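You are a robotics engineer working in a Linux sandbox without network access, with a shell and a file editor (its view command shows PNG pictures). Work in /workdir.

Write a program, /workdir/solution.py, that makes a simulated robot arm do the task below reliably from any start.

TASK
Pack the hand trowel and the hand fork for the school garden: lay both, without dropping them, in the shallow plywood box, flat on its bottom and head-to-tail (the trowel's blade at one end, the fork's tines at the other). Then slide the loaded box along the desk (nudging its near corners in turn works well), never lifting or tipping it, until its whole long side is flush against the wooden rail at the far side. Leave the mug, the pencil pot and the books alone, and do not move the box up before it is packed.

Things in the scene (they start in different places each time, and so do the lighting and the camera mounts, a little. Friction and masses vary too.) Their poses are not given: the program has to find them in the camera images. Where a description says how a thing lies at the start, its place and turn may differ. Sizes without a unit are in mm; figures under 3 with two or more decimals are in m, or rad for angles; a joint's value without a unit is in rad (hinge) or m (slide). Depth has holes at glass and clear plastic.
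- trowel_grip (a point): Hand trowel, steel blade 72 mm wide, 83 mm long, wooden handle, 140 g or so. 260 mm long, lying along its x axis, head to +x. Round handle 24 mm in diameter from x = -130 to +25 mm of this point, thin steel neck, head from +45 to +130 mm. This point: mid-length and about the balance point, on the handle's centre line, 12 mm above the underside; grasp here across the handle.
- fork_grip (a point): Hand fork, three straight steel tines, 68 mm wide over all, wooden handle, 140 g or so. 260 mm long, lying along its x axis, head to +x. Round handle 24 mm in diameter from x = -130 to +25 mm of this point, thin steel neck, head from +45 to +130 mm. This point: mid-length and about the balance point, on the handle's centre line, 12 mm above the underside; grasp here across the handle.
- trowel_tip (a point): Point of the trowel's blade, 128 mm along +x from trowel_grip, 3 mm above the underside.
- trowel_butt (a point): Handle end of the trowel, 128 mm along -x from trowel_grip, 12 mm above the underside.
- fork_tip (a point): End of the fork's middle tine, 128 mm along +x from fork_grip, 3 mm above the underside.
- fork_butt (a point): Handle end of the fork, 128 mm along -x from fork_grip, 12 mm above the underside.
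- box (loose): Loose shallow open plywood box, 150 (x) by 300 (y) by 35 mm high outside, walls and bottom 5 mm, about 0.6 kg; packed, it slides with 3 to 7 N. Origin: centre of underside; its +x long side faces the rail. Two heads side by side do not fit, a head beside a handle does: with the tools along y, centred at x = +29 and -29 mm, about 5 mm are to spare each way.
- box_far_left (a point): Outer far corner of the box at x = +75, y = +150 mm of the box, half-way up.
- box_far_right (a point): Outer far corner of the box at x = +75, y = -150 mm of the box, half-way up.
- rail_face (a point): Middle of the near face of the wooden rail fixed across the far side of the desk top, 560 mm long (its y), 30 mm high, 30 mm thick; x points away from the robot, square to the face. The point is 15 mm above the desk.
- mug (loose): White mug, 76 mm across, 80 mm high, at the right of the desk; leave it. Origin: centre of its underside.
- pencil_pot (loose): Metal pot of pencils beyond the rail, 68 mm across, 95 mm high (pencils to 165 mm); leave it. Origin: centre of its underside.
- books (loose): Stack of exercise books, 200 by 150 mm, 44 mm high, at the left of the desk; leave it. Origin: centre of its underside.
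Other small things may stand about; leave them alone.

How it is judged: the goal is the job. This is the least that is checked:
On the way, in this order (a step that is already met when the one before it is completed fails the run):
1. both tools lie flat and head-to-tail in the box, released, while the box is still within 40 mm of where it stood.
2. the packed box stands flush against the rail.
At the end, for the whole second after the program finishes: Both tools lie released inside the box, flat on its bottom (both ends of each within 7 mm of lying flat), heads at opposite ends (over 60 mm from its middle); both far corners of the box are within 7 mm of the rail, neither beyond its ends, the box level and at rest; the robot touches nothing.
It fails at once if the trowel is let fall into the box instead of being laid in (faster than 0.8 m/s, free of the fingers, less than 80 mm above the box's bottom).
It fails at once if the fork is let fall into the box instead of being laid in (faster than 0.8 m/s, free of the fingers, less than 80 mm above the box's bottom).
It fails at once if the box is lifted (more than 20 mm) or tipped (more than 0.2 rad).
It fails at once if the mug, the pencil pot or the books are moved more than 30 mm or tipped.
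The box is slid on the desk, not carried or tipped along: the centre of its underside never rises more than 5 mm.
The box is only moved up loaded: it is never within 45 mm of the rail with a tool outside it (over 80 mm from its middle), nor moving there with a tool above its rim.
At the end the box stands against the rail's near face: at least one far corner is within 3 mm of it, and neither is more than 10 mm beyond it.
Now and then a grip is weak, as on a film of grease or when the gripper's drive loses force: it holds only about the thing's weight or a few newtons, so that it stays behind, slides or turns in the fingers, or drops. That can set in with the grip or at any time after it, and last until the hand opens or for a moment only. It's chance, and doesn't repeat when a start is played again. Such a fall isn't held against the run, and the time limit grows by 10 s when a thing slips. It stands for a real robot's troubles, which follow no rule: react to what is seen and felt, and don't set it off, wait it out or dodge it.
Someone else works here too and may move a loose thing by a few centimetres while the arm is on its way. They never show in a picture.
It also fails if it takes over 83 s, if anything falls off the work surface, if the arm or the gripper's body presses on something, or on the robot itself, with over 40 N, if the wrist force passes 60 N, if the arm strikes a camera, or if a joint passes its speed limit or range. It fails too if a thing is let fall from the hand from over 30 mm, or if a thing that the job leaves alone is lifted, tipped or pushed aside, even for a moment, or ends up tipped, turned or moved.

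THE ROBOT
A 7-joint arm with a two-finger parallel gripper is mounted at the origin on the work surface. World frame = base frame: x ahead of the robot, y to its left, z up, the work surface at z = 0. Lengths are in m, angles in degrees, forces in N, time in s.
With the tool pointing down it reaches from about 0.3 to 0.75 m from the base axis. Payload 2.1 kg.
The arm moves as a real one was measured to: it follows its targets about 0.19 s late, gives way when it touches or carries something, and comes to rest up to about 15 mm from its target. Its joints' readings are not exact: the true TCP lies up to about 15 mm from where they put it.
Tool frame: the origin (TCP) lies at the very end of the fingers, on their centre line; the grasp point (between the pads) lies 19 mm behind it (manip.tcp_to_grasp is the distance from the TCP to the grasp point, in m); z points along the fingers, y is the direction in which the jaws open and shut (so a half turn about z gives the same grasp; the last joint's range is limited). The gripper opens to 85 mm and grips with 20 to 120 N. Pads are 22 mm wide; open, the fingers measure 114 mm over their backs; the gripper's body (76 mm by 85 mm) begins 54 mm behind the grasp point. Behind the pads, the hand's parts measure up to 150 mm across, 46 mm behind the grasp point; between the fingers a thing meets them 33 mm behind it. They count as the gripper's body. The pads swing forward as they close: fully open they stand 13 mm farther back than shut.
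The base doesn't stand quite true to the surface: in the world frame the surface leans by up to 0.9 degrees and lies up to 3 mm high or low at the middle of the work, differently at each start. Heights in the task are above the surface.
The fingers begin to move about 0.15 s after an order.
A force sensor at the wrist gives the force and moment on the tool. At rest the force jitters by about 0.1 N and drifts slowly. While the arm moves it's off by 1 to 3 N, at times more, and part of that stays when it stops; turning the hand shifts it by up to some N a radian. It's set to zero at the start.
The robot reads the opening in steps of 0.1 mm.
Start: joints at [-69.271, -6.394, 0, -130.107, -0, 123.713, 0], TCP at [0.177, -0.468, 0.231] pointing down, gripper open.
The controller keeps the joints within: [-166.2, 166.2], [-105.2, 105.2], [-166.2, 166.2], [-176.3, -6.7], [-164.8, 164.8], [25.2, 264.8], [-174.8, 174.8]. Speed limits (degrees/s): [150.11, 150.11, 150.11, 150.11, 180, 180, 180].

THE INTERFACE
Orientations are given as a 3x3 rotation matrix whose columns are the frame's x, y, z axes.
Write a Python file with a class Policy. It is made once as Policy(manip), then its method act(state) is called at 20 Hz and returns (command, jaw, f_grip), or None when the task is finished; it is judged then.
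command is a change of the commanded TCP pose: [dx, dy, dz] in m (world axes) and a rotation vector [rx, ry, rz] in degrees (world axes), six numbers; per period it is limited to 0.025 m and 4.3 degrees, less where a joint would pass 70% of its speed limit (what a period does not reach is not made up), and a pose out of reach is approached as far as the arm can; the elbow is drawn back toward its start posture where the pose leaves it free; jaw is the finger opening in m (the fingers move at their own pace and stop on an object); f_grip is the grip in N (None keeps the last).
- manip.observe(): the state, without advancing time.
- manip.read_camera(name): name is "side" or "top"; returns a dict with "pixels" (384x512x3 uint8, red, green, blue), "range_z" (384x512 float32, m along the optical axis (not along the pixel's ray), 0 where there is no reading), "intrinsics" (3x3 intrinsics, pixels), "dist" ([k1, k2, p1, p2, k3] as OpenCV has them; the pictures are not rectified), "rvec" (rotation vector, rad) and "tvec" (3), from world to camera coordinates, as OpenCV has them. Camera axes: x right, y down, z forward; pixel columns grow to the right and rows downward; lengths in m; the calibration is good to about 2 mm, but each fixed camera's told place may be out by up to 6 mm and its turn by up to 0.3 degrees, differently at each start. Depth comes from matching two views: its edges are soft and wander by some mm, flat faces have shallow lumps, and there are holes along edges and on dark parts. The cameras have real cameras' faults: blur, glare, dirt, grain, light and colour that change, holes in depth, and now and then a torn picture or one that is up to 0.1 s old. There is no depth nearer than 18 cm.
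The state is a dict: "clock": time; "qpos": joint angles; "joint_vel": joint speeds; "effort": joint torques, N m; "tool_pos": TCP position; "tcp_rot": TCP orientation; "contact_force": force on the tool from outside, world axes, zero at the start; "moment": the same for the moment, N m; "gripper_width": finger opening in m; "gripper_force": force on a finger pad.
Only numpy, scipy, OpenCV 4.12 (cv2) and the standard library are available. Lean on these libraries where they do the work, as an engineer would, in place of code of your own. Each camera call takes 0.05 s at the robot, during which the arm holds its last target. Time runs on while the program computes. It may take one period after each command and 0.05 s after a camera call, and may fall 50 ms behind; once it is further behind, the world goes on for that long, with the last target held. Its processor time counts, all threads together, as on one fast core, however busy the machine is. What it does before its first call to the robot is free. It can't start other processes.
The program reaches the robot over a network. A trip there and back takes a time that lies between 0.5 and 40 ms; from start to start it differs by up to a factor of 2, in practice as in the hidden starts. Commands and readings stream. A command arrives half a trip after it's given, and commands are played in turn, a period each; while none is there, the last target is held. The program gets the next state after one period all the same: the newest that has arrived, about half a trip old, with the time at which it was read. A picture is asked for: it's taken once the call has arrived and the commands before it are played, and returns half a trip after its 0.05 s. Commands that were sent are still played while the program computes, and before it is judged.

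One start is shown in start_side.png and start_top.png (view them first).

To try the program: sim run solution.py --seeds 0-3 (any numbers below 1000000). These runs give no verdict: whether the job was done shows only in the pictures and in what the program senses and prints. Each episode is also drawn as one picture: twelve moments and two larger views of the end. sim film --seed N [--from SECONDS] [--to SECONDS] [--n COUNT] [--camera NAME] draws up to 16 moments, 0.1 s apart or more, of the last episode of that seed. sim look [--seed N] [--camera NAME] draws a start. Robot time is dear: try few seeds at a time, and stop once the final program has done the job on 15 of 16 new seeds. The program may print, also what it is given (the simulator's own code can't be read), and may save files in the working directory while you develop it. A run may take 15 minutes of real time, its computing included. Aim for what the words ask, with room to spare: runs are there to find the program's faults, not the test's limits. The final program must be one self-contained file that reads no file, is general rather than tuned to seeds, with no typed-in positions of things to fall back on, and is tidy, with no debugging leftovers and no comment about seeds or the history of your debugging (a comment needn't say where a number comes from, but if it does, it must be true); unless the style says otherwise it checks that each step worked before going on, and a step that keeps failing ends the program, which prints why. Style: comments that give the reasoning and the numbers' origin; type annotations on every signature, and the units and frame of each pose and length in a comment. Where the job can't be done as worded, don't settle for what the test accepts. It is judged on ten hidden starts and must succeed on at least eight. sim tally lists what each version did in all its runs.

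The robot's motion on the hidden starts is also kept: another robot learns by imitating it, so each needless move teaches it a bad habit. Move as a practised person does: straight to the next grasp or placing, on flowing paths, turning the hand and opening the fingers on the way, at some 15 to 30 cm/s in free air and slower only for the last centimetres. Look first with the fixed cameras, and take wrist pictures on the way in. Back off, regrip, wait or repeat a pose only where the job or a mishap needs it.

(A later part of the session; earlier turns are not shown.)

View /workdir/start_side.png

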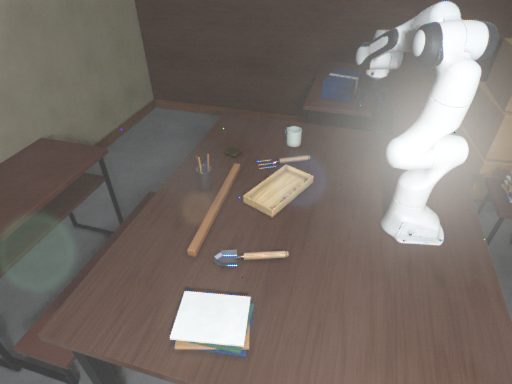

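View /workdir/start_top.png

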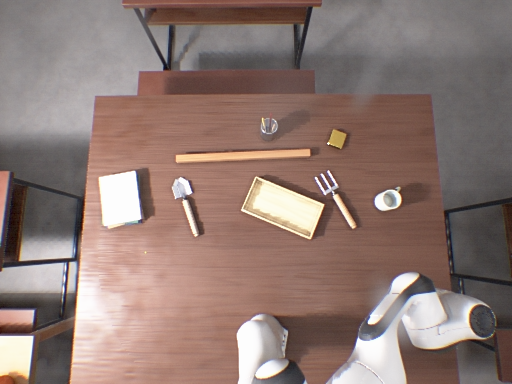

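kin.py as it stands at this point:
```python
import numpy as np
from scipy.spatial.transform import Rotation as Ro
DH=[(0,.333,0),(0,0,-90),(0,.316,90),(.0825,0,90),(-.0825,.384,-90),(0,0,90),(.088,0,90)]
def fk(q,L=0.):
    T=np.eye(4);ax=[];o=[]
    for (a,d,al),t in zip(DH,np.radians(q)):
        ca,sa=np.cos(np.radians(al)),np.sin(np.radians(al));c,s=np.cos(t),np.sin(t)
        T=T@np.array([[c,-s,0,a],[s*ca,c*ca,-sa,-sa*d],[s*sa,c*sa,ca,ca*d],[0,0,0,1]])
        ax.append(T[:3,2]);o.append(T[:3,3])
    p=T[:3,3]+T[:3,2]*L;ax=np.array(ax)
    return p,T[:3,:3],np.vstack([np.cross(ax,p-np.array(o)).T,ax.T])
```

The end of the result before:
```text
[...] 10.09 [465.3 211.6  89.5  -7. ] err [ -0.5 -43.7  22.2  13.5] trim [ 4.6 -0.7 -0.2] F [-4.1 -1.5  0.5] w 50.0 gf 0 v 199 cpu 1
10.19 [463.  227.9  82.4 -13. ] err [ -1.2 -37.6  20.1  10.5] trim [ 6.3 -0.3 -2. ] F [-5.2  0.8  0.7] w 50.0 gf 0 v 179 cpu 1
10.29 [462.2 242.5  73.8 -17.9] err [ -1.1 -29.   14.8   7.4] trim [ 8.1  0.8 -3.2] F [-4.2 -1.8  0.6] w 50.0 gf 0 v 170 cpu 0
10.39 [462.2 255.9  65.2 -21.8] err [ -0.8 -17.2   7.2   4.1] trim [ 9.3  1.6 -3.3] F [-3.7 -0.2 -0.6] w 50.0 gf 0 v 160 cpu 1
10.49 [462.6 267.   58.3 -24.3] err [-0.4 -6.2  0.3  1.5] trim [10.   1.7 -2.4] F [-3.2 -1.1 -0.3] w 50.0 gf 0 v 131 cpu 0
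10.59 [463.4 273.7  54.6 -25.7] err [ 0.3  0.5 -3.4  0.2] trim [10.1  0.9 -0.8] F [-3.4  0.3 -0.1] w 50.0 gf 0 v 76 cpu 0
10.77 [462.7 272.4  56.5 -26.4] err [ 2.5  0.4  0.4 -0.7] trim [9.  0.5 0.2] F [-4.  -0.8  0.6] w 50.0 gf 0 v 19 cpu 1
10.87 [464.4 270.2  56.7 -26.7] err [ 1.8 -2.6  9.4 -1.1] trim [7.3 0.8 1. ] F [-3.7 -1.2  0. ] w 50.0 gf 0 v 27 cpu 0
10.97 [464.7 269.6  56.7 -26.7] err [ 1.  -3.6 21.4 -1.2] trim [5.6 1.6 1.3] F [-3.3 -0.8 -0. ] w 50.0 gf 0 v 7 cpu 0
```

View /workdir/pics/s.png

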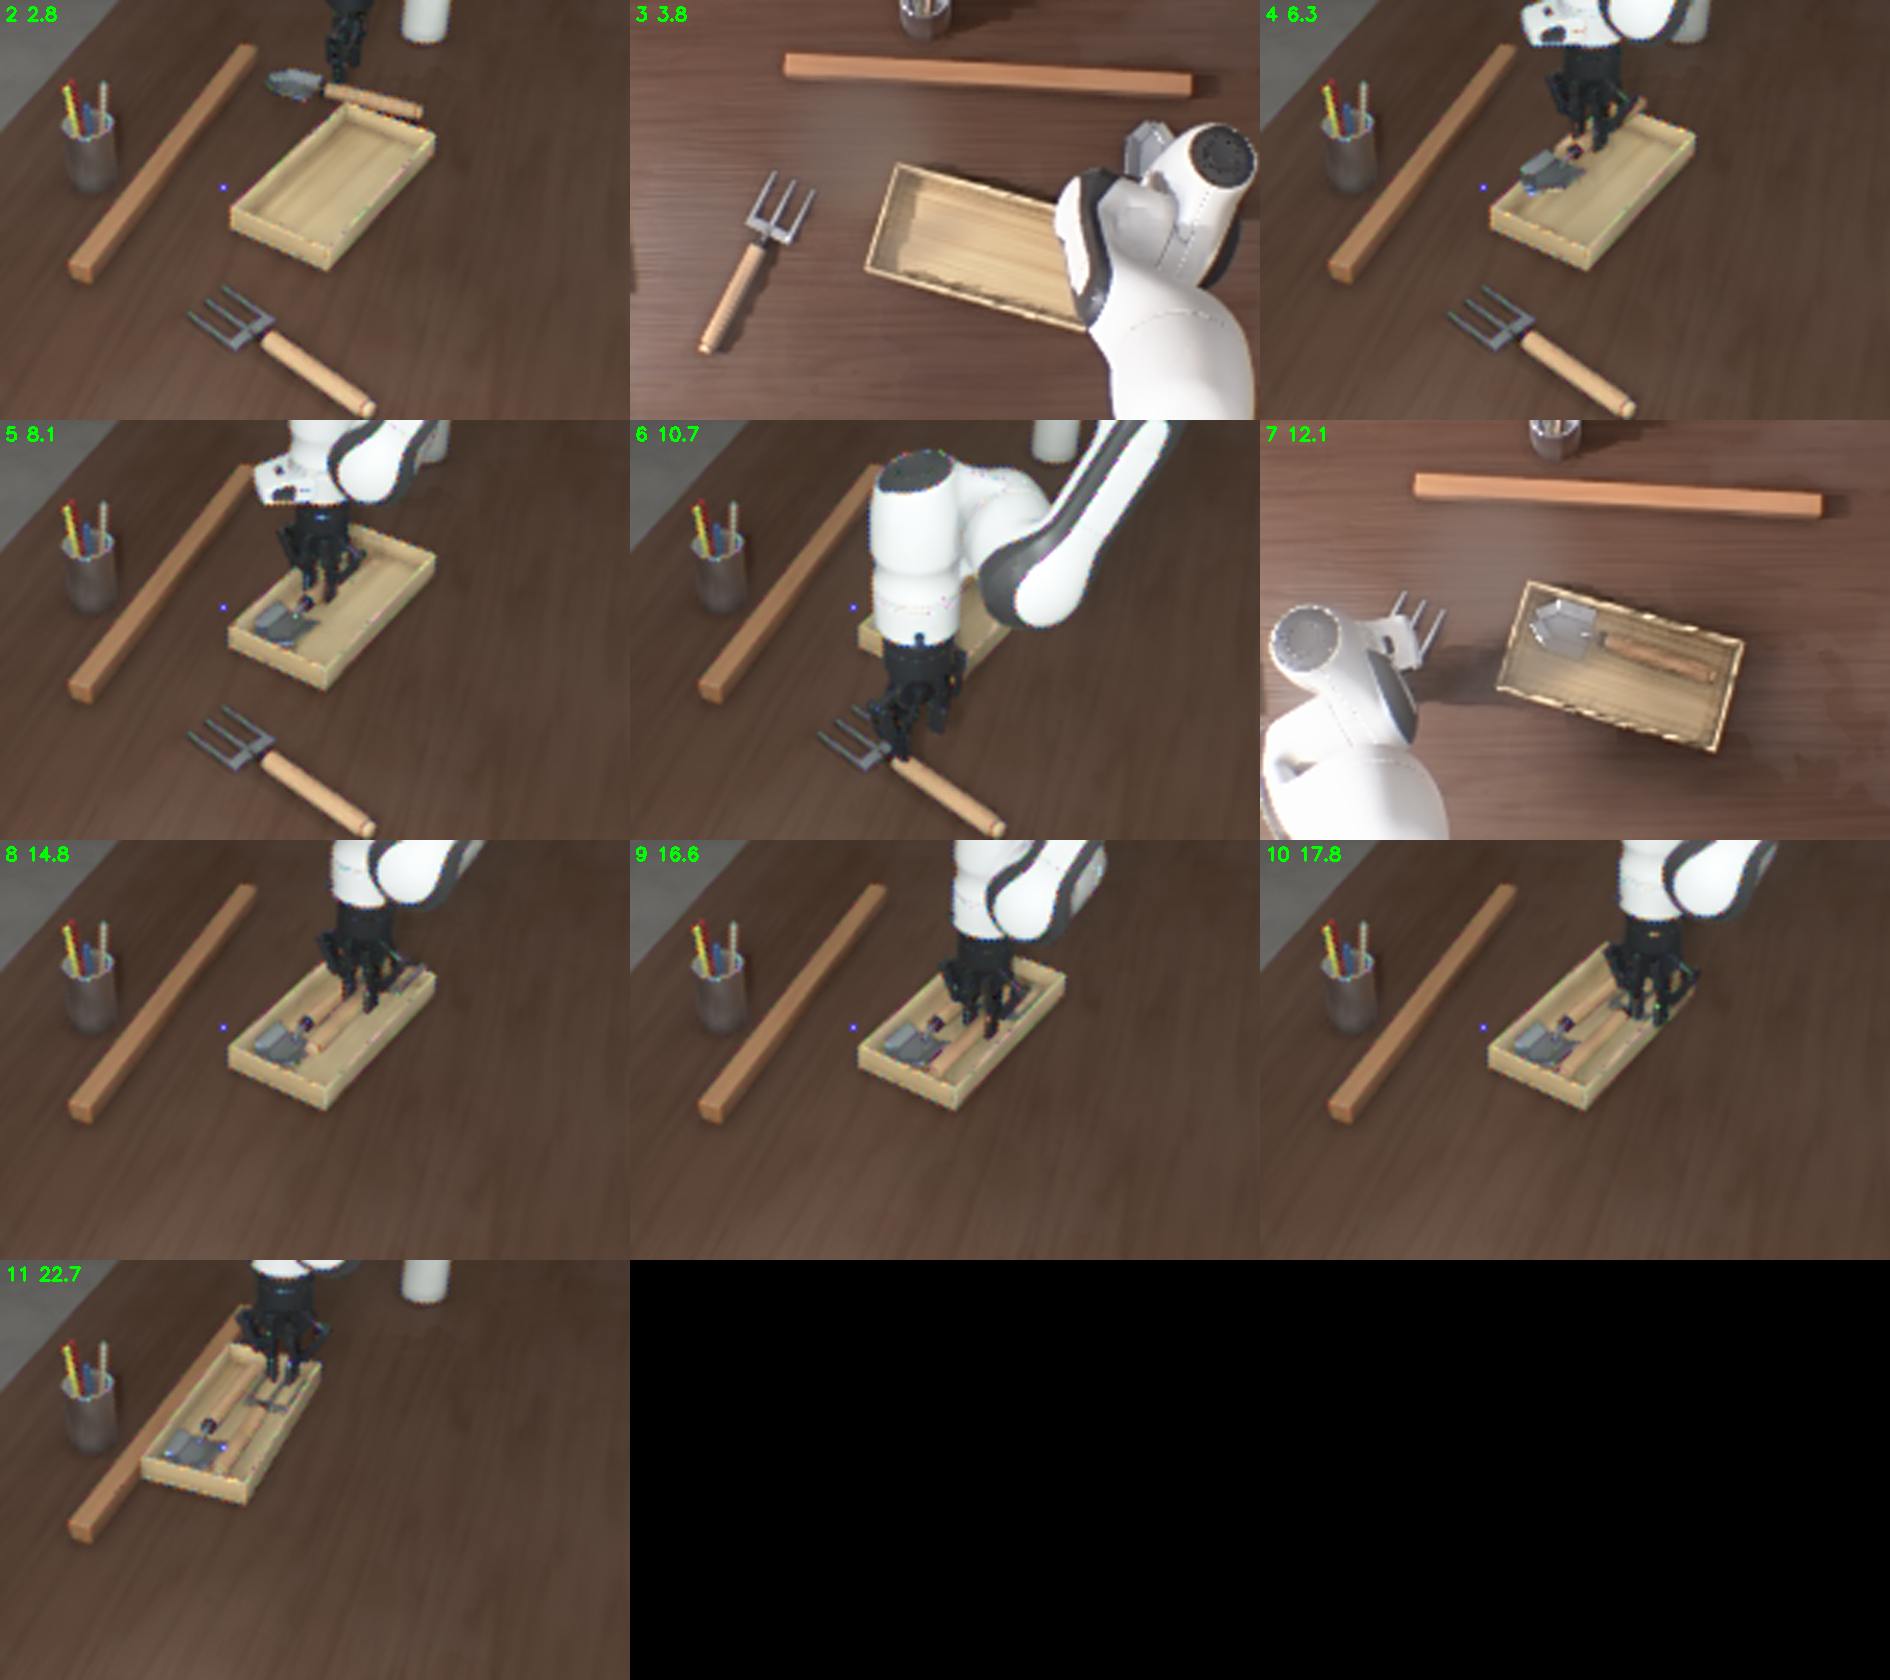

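```bash
cd /workdir; cat > id.py <<'E'
import pickle,numpy as np
from kin import *
np.set_printoptions(precision=3,suppress=True,linewidth=200)
def load(f):
    log,_=pickle.load(open(f,'rb'))
    if isinstance(log[0],dict):
        p=log[0]['st']['tool_pos'].copy();R=log[0]['st']['tcp_rot'].copy();o=[]
        for l in log[:-1]:
            p=p+l['r'][0][:3];R=Ro.from_rotvec(l['r'][0][3:],degrees=True).as_matrix()@R;o.append((l['st'],p,R))
        return o
    return [l[:3] for l in log]
def prep(L):
    t=np.array([l[0]['clock'] for l in L]);q=np.array([l[0]['qpos'] for l in L]);v=np.radians([l[0]['joint_vel'] for l in L])
    # command i starts to be played when the next state is one period away
    tc=np.r_[t[1:]-.05,t[-1]]
    return t,tc,q,v
if __name__=='__main__':
  Ls=[load('data/e1_0.pkl')[:365],load('data/run0.pkl')[:300],load('data/e2_0.pkl')]
  for d in (0.03,0.05,.075,.1,.125):
    A=[];B=[]
    for L in Ls:
        t,tc,q,v=prep(L);acc=np.gradient(v,t,axis=0)
        P=np.array([l[1] for l in L])
        from scipy.spatial.transform import Slerp
        S=Slerp(tc+np.arange(len(t))*1e-7,Ro.from_matrix([l[2] for l in L]))
        for i in range(8,len(L)-3):
            if t[i+2]-t[i-4]>.33 or abs(v[i]).max()<.03: continue
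            p,R,J=fk(q[i],.28)
            e=np.r_[[np.interp(t[i]-d,tc,P[:,k]) for k in range(3)]-L[i][0]['tool_pos'],(S(t[i]-d)*Ro.from_matrix(L[i][0]['tcp_rot']).inv()).as_rotvec()]
            W=np.array([1,1,1,.25,.25,.25])[:,None]
            A.append(W*np.hstack([J*v[i],J*np.tanh(v[i]/.01),J*acc[i]]));B.append(W[:,0]*e)
    a=np.vstack(A);b=np.concatenate(B);x=np.linalg.lstsq(a,b,rcond=None)[0]
    print(d,(a@x-b).reshape(-1,6).std(0)*1e3);print(x.reshape(3,7)*np.array([1,57.3,1])[:,None])
E
python id.py
```

```text
0.03 [4.806 4.603 5.597 2.693 2.756 2.424]
[[0.222 0.226 0.19  0.234 0.181 0.268 0.235]
 [0.054 0.445 0.108 0.418 0.77  0.578 0.987]
 [0.023 0.023 0.025 0.022 0.011 0.021 0.022]]
0.05 [4.525 4.141 4.998 2.617 2.611 2.206]
[[0.203 0.215 0.174 0.222 0.167 0.249 0.217]
 [0.051 0.417 0.096 0.41  0.764 0.628 0.966]
 [0.02  0.021 0.021 0.019 0.009 0.018 0.017]]
0.075 [4.233 3.724 4.367 2.542 2.456 2.037]
[[0.178 0.2   0.153 0.204 0.148 0.224 0.193]
 [0.052 0.385 0.087 0.404 0.756 0.681 0.952]
 [0.017 0.018 0.017 0.016 0.006 0.015 0.012]]
0.1 [3.975 3.38  3.844 2.484 2.316 1.926]
[[0.153 0.184 0.133 0.186 0.129 0.2   0.169]
 [0.053 0.353 0.078 0.397 0.749 0.734 0.938]
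 [0.013 0.015 0.014 0.013 0.004 0.012 0.008]]
0.125 [3.774 3.165 3.457 2.44  2.203 1.87 ]
[[0.128 0.165 0.11  0.166 0.108 0.174 0.144]
 [0.055 0.327 0.072 0.394 0.74  0.778 0.932]
 [0.01  0.012 0.011 0.01  0.002 0.009 0.004]]
```

```bash
cd /workdir; cat > dyn.py <<'E'
import numpy as np,pickle
from kin import *
from id import load,prep
MASS=[4.97,.647,3.229,3.588,1.226,1.667,1.7]
COM=np.array([(0.0039,0.002,-0.0476),(-0.003,-0.0287,0.0035),(0.0275,0.039,-0.0665),(-0.053,0.104,0.027),(-0.012,0.041,-0.038),(0.06,-0.014,-0.0105),(0.005,0,0.12)])
IN=[(.7,.7,.009),(.008,.028,.026),(.037,.036,.011),(.026,.02,.028),(.036,.029,.009),(.002,.004,.005),(.02,.02,.006)]
def mass(q):
    T=np.eye(4);ax=[];o=[];M=np.zeros((7,7))
    for k,((a,d,al),t) in enumerate(zip(DH,np.radians(q))):
        ca,sa=np.cos(np.radians(al)),np.sin(np.radians(al));c,s=np.cos(t),np.sin(t)
        T=T@np.array([[c,-s,0,a],[s*ca,c*ca,-sa,-sa*d],[s*sa,c*sa,ca,ca*d],[0,0,0,1]])
        ax.append(T[:3,2]);o.append(T[:3,3]);p=T[:3,3]+T[:3,:3]@COM[k]
        Jv=np.cross(np.array(ax),p-np.array(o)).T;Jw=T[:3,:3].T@np.array(ax).T
        M[:k+1,:k+1]+=MASS[k]*Jv.T@Jv+Jw.T@np.diag(IN[k])@Jw
    return M
LT=.28
def ik(q,p,R,q3):
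    q=q.copy()
    for k in range(3):
        pp,RR,J=fk(q,LT);e=np.r_[p-pp,Ro.from_matrix(R@RR.T).as_rotvec()]
        if q3 is None: q+=np.degrees(np.linalg.pinv(J)@e)
        else: q+=np.degrees(np.linalg.solve(np.vstack([J,np.eye(7)[2]]),np.r_[e,np.radians(q3-q[2])]))
    return q
def mats(P,J,M):
    Kp=P[:,0:7,None]*np.eye(7)+np.einsum('ki,bk,kj->bij',J,np.repeat(P[:,28:30],3,1),J)
    Kd=P[:,7:14,None]*np.eye(7)+np.einsum('ki,bk,kj->bij',J,np.repeat(P[:,30:32],3,1),J)
    return Kp,Kd,M+P[:,21:28,None]*np.eye(7)
def step(P,q,v,qt,Kp,Kd,M,dt):
    f=(P[:,14:21]/(abs(v)+P[:,33:34]))[:,:,None]*np.eye(7)
    v=np.linalg.solve(M+dt*(Kd+f),M@v[...,None]+dt*Kp@(qt-q)[...,None])[...,0]
    return q+dt*v,v
if __name__=='__main__':
    np.set_printoptions(precision=3,suppress=True,linewidth=200)
    r0=load('data/run0.pkl')
    st=r0[0][0];p,R,J=fk(st['qpos']);LT=(R.T@(st['tool_pos']-p))[2];print(LT)
    D=[]
    for L in [load('data/e1_0.pkl')[:365],r0[:310]]:
        t,tc,q,v=prep(L);qq=q[0];QT=[]
        for i,l in enumerate(L): qq=ik(qq,l[1],l[2],np.interp(tc[i]+.25,t,q[:,2]));QT.append(qq)
        kt=np.r_[np.c_[tc,tc+.0499].ravel()];QT=np.radians(QT);kq=np.stack([np.vstack([QT[:1],QT[:-1]]),QT],1).reshape(-1,7)
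        kt=np.maximum.accumulate(kt)
        D.append((t,np.radians(q),kt,kq,[fk(x,.107)[2] for x in q],[mass(x) for x in q],[fk(x,LT)[2] for x in q]))
    def sim(P):
        out=[]
        for t,Q,kt,kq,Js,Ms,Jt in D:
            q=np.tile(Q[0],(len(P),1));v=0*q
            for i in range(len(t)-1):
                m=mats(P,Js[i],Ms[i]);n=max(1,round((t[i+1]-t[i])/.01));dt=(t[i+1]-t[i])/n
                tt=t[i]+dt*(np.arange(n)[:,None]+.5)-P[:,32]+.03
                qt=np.stack([np.interp(tt,kt,kq[:,j]) for j in range(7)],-1)
                for k in range(n): q,v=step(P,q,v,qt[k],*m,dt)
                out.append((q-Q[i+1])@Jt[i+1].T*[1,1,1,.2,.2,.2])
        return np.stack(out,1)*1e3
    x0=np.log(np.r_[[40,30,50,25,35,25,10],[10,10,10,8,5,4,2],[.5,1,.5,1,.6,.4,.4],[.2]*7,400,15,37,2,.06,.002]);x=x0.copy()
    for it in range(14):
        X=np.vstack([x,x+.02*np.eye(len(x))]);E=sim(np.exp(X));e=E.reshape(len(X),-1);Jm=(e[1:]-e[0]).T/.02
        print(it,E[0].std(0))
        c=[x+np.clip(np.linalg.solve(Jm.T@Jm+(3+l)*np.eye(len(x)),-Jm.T@e[0]-3*(x-x0)),-.7,.7) for l in (0,10,100,1e3,1e4)]
        x=c[np.argmin((sim(np.exp(np.array(c)))**2).sum((1,2)))]
    P=np.exp(x);print(P[:28].reshape(4,7),P[28:]);np.save('data/P.npy',P)
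E
time OMP_NUM_THREADS=1 python dyn.py
```

```text
0.28040000000000004
0 [3.389 4.933 3.766 1.192 1.165 4.809]
1 [1.1   1.372 2.31  0.402 0.586 0.751]
2 [0.819 1.036 2.301 0.337 0.552 0.542]
3 [0.864 0.998 2.348 0.361 0.585 0.502]
4 [0.847 0.987 2.343 0.355 0.59  0.49 ]
5 [0.824 0.977 2.304 0.39  0.6   0.54 ]
6 [0.831 0.995 2.325 0.396 0.6   0.383]
7 [0.837 0.993 2.33  0.398 0.601 0.381]
8 [0.838 0.993 2.344 0.413 0.61  0.35 ]
9 [0.841 0.993 2.346 0.418 0.617 0.353]
10 [0.84  0.988 2.344 0.419 0.616 0.353]
11 [0.841 0.989 2.344 0.419 0.616 0.353]
12 [0.841 0.989 2.344 0.42  0.616 0.353]
13 [0.841 0.989 2.344 0.42  0.616 0.353]
[[26.639 21.718 80.081 15.991 35.033 26.578  1.839]
 [ 6.836  6.212 13.177  4.12   5.496  2.965  0.292]
 [ 0.339  0.985  0.941  0.801  0.778  0.546  0.073]
 [ 0.295  0.205  0.587  0.095  0.097  0.108  0.018]] [354.101   3.009  38.714   0.492   0.094   0.   ]

real	0m13.565s
user	0m13.381s
sys	0m0.164s
```

```bash
cd /workdir; cat > tune.py <<'E'
import sys,numpy as np,dyn
from kin import *
dyn.LT=.2804
src=open('part_see.py').read()+open('part_act.py').read()
exec(src)
P0=np.load('data/P.npy')[None];P0[0,33]=5e-4
class Plant:
    def __init__(s,p,yaw,rng):
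        s.P=P0.copy();s.P[0,14:21]*=rng.uniform(.7,1.3,7)
        az=np.degrees(np.arctan2(p[1],p[0]));s.p=np.array(p);s.R=pointing_down(yaw)
        s.qt=dyn.ik(dyn.ik(np.array([az,15,0,-125,0,140,az-np.degrees(yaw)]),s.p,s.R,0),s.p,s.R,0);s.q=np.radians(s.qt)[None];s.v=0*s.q;s.t=0;s.h=[np.radians(s.qt)]*9
    def state(s):
        q=np.degrees(s.q[0]);p,R,J=fk(q,.2804)
        return dict(clock=s.t,qpos=q,tool_pos=p,tcp_rot=R,gripper_width=.02,contact_force=np.zeros(3))
    def step(s,c):
        s.p=s.p+c[:3];s.R=Ro.from_rotvec(c[3:],degrees=True).as_matrix()@s.R
        q0=s.qt;q=dyn.ik(q0,s.p,s.R,None);s.qt=dyn.ik(q,s.p,s.R,q[2]*.975)
        s.h+=list(np.radians(np.linspace(q0,s.qt,6)[1:]));qd=np.degrees(s.q[0]);m=dyn.mats(s.P,fk(qd,.107)[2],dyn.mass(qd))
        for k in range(5): s.q,s.v=dyn.step(s.P,s.q,s.v,s.h.pop(0)[None],*m,.01) if len(s.h)>8 else (s.q,s.v)
        s.t+=.05
class A2(Arm):
    def command(self):
        c=self.c
        target=self.goal.copy()
        for stroke in self.strokes:
            stroke[1]+=PERIOD
            target-=stroke[0]*(1+np.cos(np.pi*np.clip(stroke[1]/stroke[2],0,1)))/2
        self.strokes=[s for s in self.strokes if s[1]<s[2]]
        vel=(target-self.past[-1][1:])/PERIOD
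        self.past=self.past[-14:]+[np.r_[self.clock,target]]
        times,*tracks=np.transpose(self.past)
        L=np.linspace(c['l0'],c['l1'],8)
        D=np.array([np.interp(self.clock-L,times,tr) for tr in tracks]);due=D.mean(1)
        sp=np.linalg.norm(D[:2,0]-D[:2,-1])/(L[-1]-L[0])
        twist=Rotation.from_matrix(pointing_down(due[YAW])@self.rot.T).as_rotvec()
        limit=np.repeat((c['lim'],.02),3)
        error=np.clip(np.r_[due[:3]-self.reported[:3],twist],-limit,limit)
        g=1/(1+(sp/c['gate'])**2)
        self.trim+=(np.repeat((c['ki'],c['kr']),3)*error*g-c['leak']*(1-g)*self.trim)*PERIOD
        if not hasattr(self,'fr'): self.fr=np.zeros(6)
        if c['ff']:
            J=fk(self.q,.2804)[2][:,[0,1,3,4,5,6]]
            qd=np.linalg.solve(J,np.r_[vel[:3],0,0,vel[3]])
            self.fr=np.clip(self.fr+qd*PERIOD/c['dq'],-1,1)
            ff=c['ff']*J@(self.fr*np.radians([.1,.4,.4,0,.7,.7]))
        else: ff=0
        shift=self.trim+np.repeat((c['kp'],c['kpr']),3)*error*g+ff
        place=target[:3]+shift[:3];rot=Rotation.from_matrix(Rotation.from_rotvec(shift[3:]).as_matrix()@pointing_down(target[YAW]))
        step,spin=place-self.sent[0],(rot*self.sent[1].inv()).as_rotvec(degrees=True)
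        self.sent=(place,rot);return np.r_[step,spin]
def trial(c,seed,verbose=False):
    rng=np.random.default_rng(seed);sg=rng.choice([-1,1])
    a=np.array([rng.uniform(.42,.55),sg*rng.uniform(.25,.38),.003,rng.uniform(-.5,.5)]);b=np.array([rng.uniform(.44,.6),rng.uniform(-.1,.1),0,-sg*np.pi/2+rng.uniform(-.45,.2)])
    if seed%3==2: a,b=b,a;a[2]=.005
    pl=Plant(a[:3],a[3],rng);arm=A2(pl.state(),np.eye(3));arm.c=c;arm.q=pl.state()['qpos'];tr=[]
    def wait(T):
        for _ in range(round(T/.05)):
            pl.step(arm.command());st=pl.state();arm.sense(st);arm.q=st['qpos'];tr.append(arm.reported.copy())
    arm.stroke(Z,.09);end=arm.stroke(ACROSS,b[ACROSS],delay=.3);arm.stroke(Z,.058,.8,delay=end-.8);wait(end+.2)
    pl.step(np.zeros(6));pl.step(np.zeros(6));arm.sense(pl.state())
    b[:2]+=rng.normal(0,.003,2);arm.stroke(ACROSS,b[ACROSS],.3);wait(c['w']);n=len(tr)
    br=arm.stroke(Z,.027,c['T']);cr=0
    while arm.reported[Z]>.006 and len(tr)<n+80:
        cr=min(.03,cr+.03*.05/br);arm.goal[Z]-=cr*.05;wait(.05)
    T=np.array(tr[n:]);e=T-b;m=T[:,2]<.042
    lat=(e[:,:2]@turn(b[3]))
    if verbose: print((np.c_[lat,T[:,2]]*1e3).round(1))
    return abs(lat[m,1]).max()*1e3,abs(lat[m,0]).max()*1e3,abs(e[m,3]).max()*57.3,abs(lat[-1,1])*1e3,len(T)*.05
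base=dict(l0=.12,l1=.4,lim=.005,gate=10,ki=3.5,kr=2,kp=.8,kpr=.3,leak=0,ff=0,dq=.003,w=.2,T=.6)
def ev(d):
    c=dict(base,**d);r=np.array([trial(c,s) for s in range(18)]);return d,r.mean(0).round(2),r.max(0).round(2)
if __name__=='__main__':
    from multiprocessing import Pool
    for r in Pool(4).imap(ev,eval(sys.argv[1])):print(*r)
E
time OMP_NUM_THREADS=1 python tune.py "[{},dict(ki=0,kp=0,kr=0,kpr=0)]+[dict(ki=ki,kp=kp,gate=g,leak=l,ff=ff) for ki,kp in ((1.5,0),(2,.3),(3,.3),(2,.6)) for g,l in ((10,0),(.05,2)) for ff in (0,1)]"
```

```text
{} [5.05 3.06 1.05 2.78 1.24] [6.97 6.1  1.75 5.22 1.4 ]
{'ki': 0, 'kp': 0, 'kr': 0, 'kpr': 0} [6.48 3.25 0.67 6.25 1.38] [8.93 9.27 0.87 8.62 1.45]
{'ki': 1.5, 'kp': 0, 'gate': 10, 'leak': 0, 'ff': 0} [5.   2.63 0.77 2.05 1.18] [9.47 4.87 1.19 7.38 1.4 ]
{'ki': 1.5, 'kp': 0, 'gate': 10, 'leak': 0, 'ff': 1} [5.13 3.47 0.53 0.97 1.24] [11.11  6.71  1.06  2.97  1.35]
{'ki': 1.5, 'kp': 0, 'gate': 0.05, 'leak': 2, 'ff': 0} [5.22 2.33 0.28 2.79 1.18] [8.93 8.03 1.01 8.34 1.4 ]
{'ki': 1.5, 'kp': 0, 'gate': 0.05, 'leak': 2, 'ff': 1} [4.22 2.52 0.46 1.45 1.24] [8.88 8.62 0.83 3.71 1.35]
{'ki': 2, 'kp': 0.3, 'gate': 10, 'leak': 0, 'ff': 0} [3.76 1.56 0.92 1.62 1.13] [7.96 3.64 1.43 4.96 1.25]
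{'ki': 2, 'kp': 0.3, 'gate': 10, 'leak': 0, 'ff': 1} [4.28 2.49 0.61 2.06 1.26] [8.23 5.24 1.22 5.72 1.4 ]
{'ki': 2, 'kp': 0.3, 'gate': 0.05, 'leak': 2, 'ff': 0} [4.48 1.97 0.31 1.72 1.16] [9.23 7.48 1.04 6.72 1.3 ]
{'ki': 2, 'kp': 0.3, 'gate': 0.05, 'leak': 2, 'ff': 1} [3.72 1.99 0.46 1.82 1.31] [8.81 8.64 0.91 5.04 1.4 ]
{'ki': 3, 'kp': 0.3, 'gate': 10, 'leak': 0, 'ff': 0} [3.46 1.84 1.06 2.42 1.06] [6.67 5.35 1.71 5.78 1.15]
{'ki': 3, 'kp': 0.3, 'gate': 10, 'leak': 0, 'ff': 1} [4.01 2.28 0.66 2.56 1.19] [6.38 6.68 1.4  6.26 1.4 ]
{'ki': 3, 'kp': 0.3, 'gate': 0.05, 'leak': 2, 'ff': 0} [3.8  2.09 0.36 2.05 1.05] [9.59 7.16 1.08 6.16 1.25]
{'ki': 3, 'kp': 0.3, 'gate': 0.05, 'leak': 2, 'ff': 1} [3.7  2.15 0.5  2.24 1.29] [9.03 8.72 0.93 6.35 1.45]
{'ki': 2, 'kp': 0.6, 'gate': 10, 'leak': 0, 'ff': 0} [4.02 1.65 0.96 1.3  1.25] [7.68 4.45 1.48 3.32 1.35]
{'ki': 2, 'kp': 0.6, 'gate': 10, 'leak': 0, 'ff': 1} [4.39 2.31 0.64 2.37 1.33] [7.42 6.39 1.29 5.46 1.4 ]
{'ki': 2, 'kp': 0.6, 'gate': 0.05, 'leak': 2, 'ff': 0} [4.35 2.19 0.35 1.11 1.31] [8.68 6.98 1.01 4.24 1.35]
{'ki': 2, 'kp': 0.6, 'gate': 0.05, 'leak': 2, 'ff': 1} [3.74 2.13 0.52 2.03 1.38] [8.19 8.63 0.93 5.18 1.4 ]

real	0m41.225s
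user	2m24.817s
sys	0m0.193s
```

```bash
cd /workdir; cat > tune2.py <<'E'
from tune import *
import tune
K=P0[0]
def cmd(self):
    c=self.c
    target=self.goal.copy()
    for stroke in self.strokes:
        stroke[1]+=PERIOD
        target-=stroke[0]*(1+np.cos(np.pi*np.clip(stroke[1]/stroke[2],0,1)))/2
    self.strokes=[s for s in self.strokes if s[1]<s[2]]
    if not hasattr(self,'fr'): self.fr=np.zeros(7);self.x=target.copy();self.v=np.zeros(4)
    w=c['om'];acc=w*w*(target-self.x)-2*c['ze']*w*self.v
    acc=acc/(1+c['ze']*w*PERIOD);self.v=self.v+acc*PERIOD;self.x=self.x+self.v*PERIOD
    self.past=self.past[-14:]+[np.r_[self.clock,self.x]]
    times,*tracks=np.transpose(self.past)
    due=np.array([np.interp(self.clock-c['d'],times,tr) for tr in tracks])
    twist=Rotation.from_matrix(pointing_down(due[YAW])@self.rot.T).as_rotvec()
    limit=np.repeat((c['lim'],.02),3)
    error=np.clip(np.r_[due[:3]-self.reported[:3],twist],-limit,limit)
    g=1/(1+(np.linalg.norm(self.v[:2])/c['gate'])**2)
    self.trim+=(np.repeat((c['ki'],c['kr']),3)*error*g-c['leak']*(1-g)*self.trim)*PERIOD
    J=fk(self.q,.2804)[2];Kp,Kd,M=[m[0] for m in dyn.mats(P0,fk(self.q,.107)[2],dyn.mass(self.q))]
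    Ji=np.linalg.pinv(J);tw=lambda v:np.r_[v[:3],0,0,v[3]]
    qd=Ji@tw(self.v)
    self.fr=np.clip(self.fr+(qd+c['fe']*Ji@error)*PERIOD/c['dq'],-1,1)
    ff=J@np.linalg.solve(Kp,c['m']*M@Ji@tw(acc)+Kd@qd+c['ff']*K[14:21]*self.fr)
    shift=self.trim+np.repeat((c['kp'],c['kpr']),3)*error+ff
    place=self.x[:3]+shift[:3];rot=Rotation.from_matrix(Rotation.from_rotvec(shift[3:]).as_matrix()@pointing_down(self.x[YAW]))
    step,spin=place-self.sent[0],(rot*self.sent[1].inv()).as_rotvec(degrees=True)
    self.sent=(place,rot);return np.r_[step,spin]
tune.A2.command=cmd
base.update(om=9,ze=.9,d=.13,m=1,ff=1,fe=0,ki=1.5,kp=0,kpr=0,kr=1.5,dq=.003)
if __name__=='__main__':
    from multiprocessing import Pool
    for r in Pool(4).imap(ev,eval(sys.argv[1])):print(*r)
E
time OMP_NUM_THREADS=1 python tune2.py "[{},dict(ki=0),dict(m=0),dict(d=.1),dict(d=.16),dict(ff=.7),dict(fe=1),dict(fe=.5),dict(kp=.3),dict(kp=.3,ki=2.5),dict(gate=.05,leak=2),dict(dq=.001),dict(dq=.006),dict(T=.9),dict(w=.5),dict(om=12)]"
```

```text
{} [3.25 3.09 0.73 2.16 1.23] [5.46 5.02 1.34 5.46 1.3 ]
{'ki': 0} [2.68 3.12 0.82 1.67 1.25] [5.13 5.09 1.48 3.63 1.3 ]
{'m': 0} [4.34 5.04 0.68 2.13 1.12] [8.15 8.96 1.33 4.26 1.25]
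{'d': 0.1} [3.88 2.65 0.98 2.5  1.18] [6.92 4.53 1.53 5.11 1.25]
{'d': 0.16} [3.06 3.5  0.88 1.76 1.3 ] [5.33 6.66 1.42 5.33 1.35]
{'ff': 0.7} [2.54 2.26 0.61 1.04 1.23] [4.49 3.77 1.09 3.6  1.25]
{'fe': 1} [2.9  2.82 0.64 1.75 1.23] [4.35 4.71 1.02 4.35 1.3 ]
{'fe': 0.5} [3.11 2.97 0.71 2.09 1.24] [5.21 4.77 1.32 5.21 1.3 ]
{'kp': 0.3} [2.81 2.42 0.8  1.76 1.26] [4.59 3.97 1.37 4.59 1.3 ]
{'kp': 0.3, 'ki': 2.5} [2.98 2.19 0.74 1.57 1.24] [5.63 3.52 1.39 4.49 1.3 ]
{'gate': 0.05, 'leak': 2} [2.77 2.76 0.67 1.78 1.23] [5.15 5.01 1.22 5.15 1.3 ]
{'dq': 0.001} [2.87 3.34 0.7  1.78 1.22] [5.79 5.16 1.35 5.77 1.3 ]
{'dq': 0.006} [3.05 2.91 0.72 1.68 1.22] [6.66 4.97 1.18 3.24 1.25]
{'T': 0.9} [3.37 3.07 0.83 2.28 1.38] [5.5  4.91 1.3  5.5  1.45]
{'w': 0.5} [3.16 2.88 0.73 2.05 1.24] [4.79 4.56 1.18 4.79 1.3 ]
{'om': 12} [3.25 3.13 0.74 2.18 1.2 ] [5.27 4.84 1.35 5.27 1.25]

real	0m39.285s
user	2m26.185s
sys	0m0.166s
```

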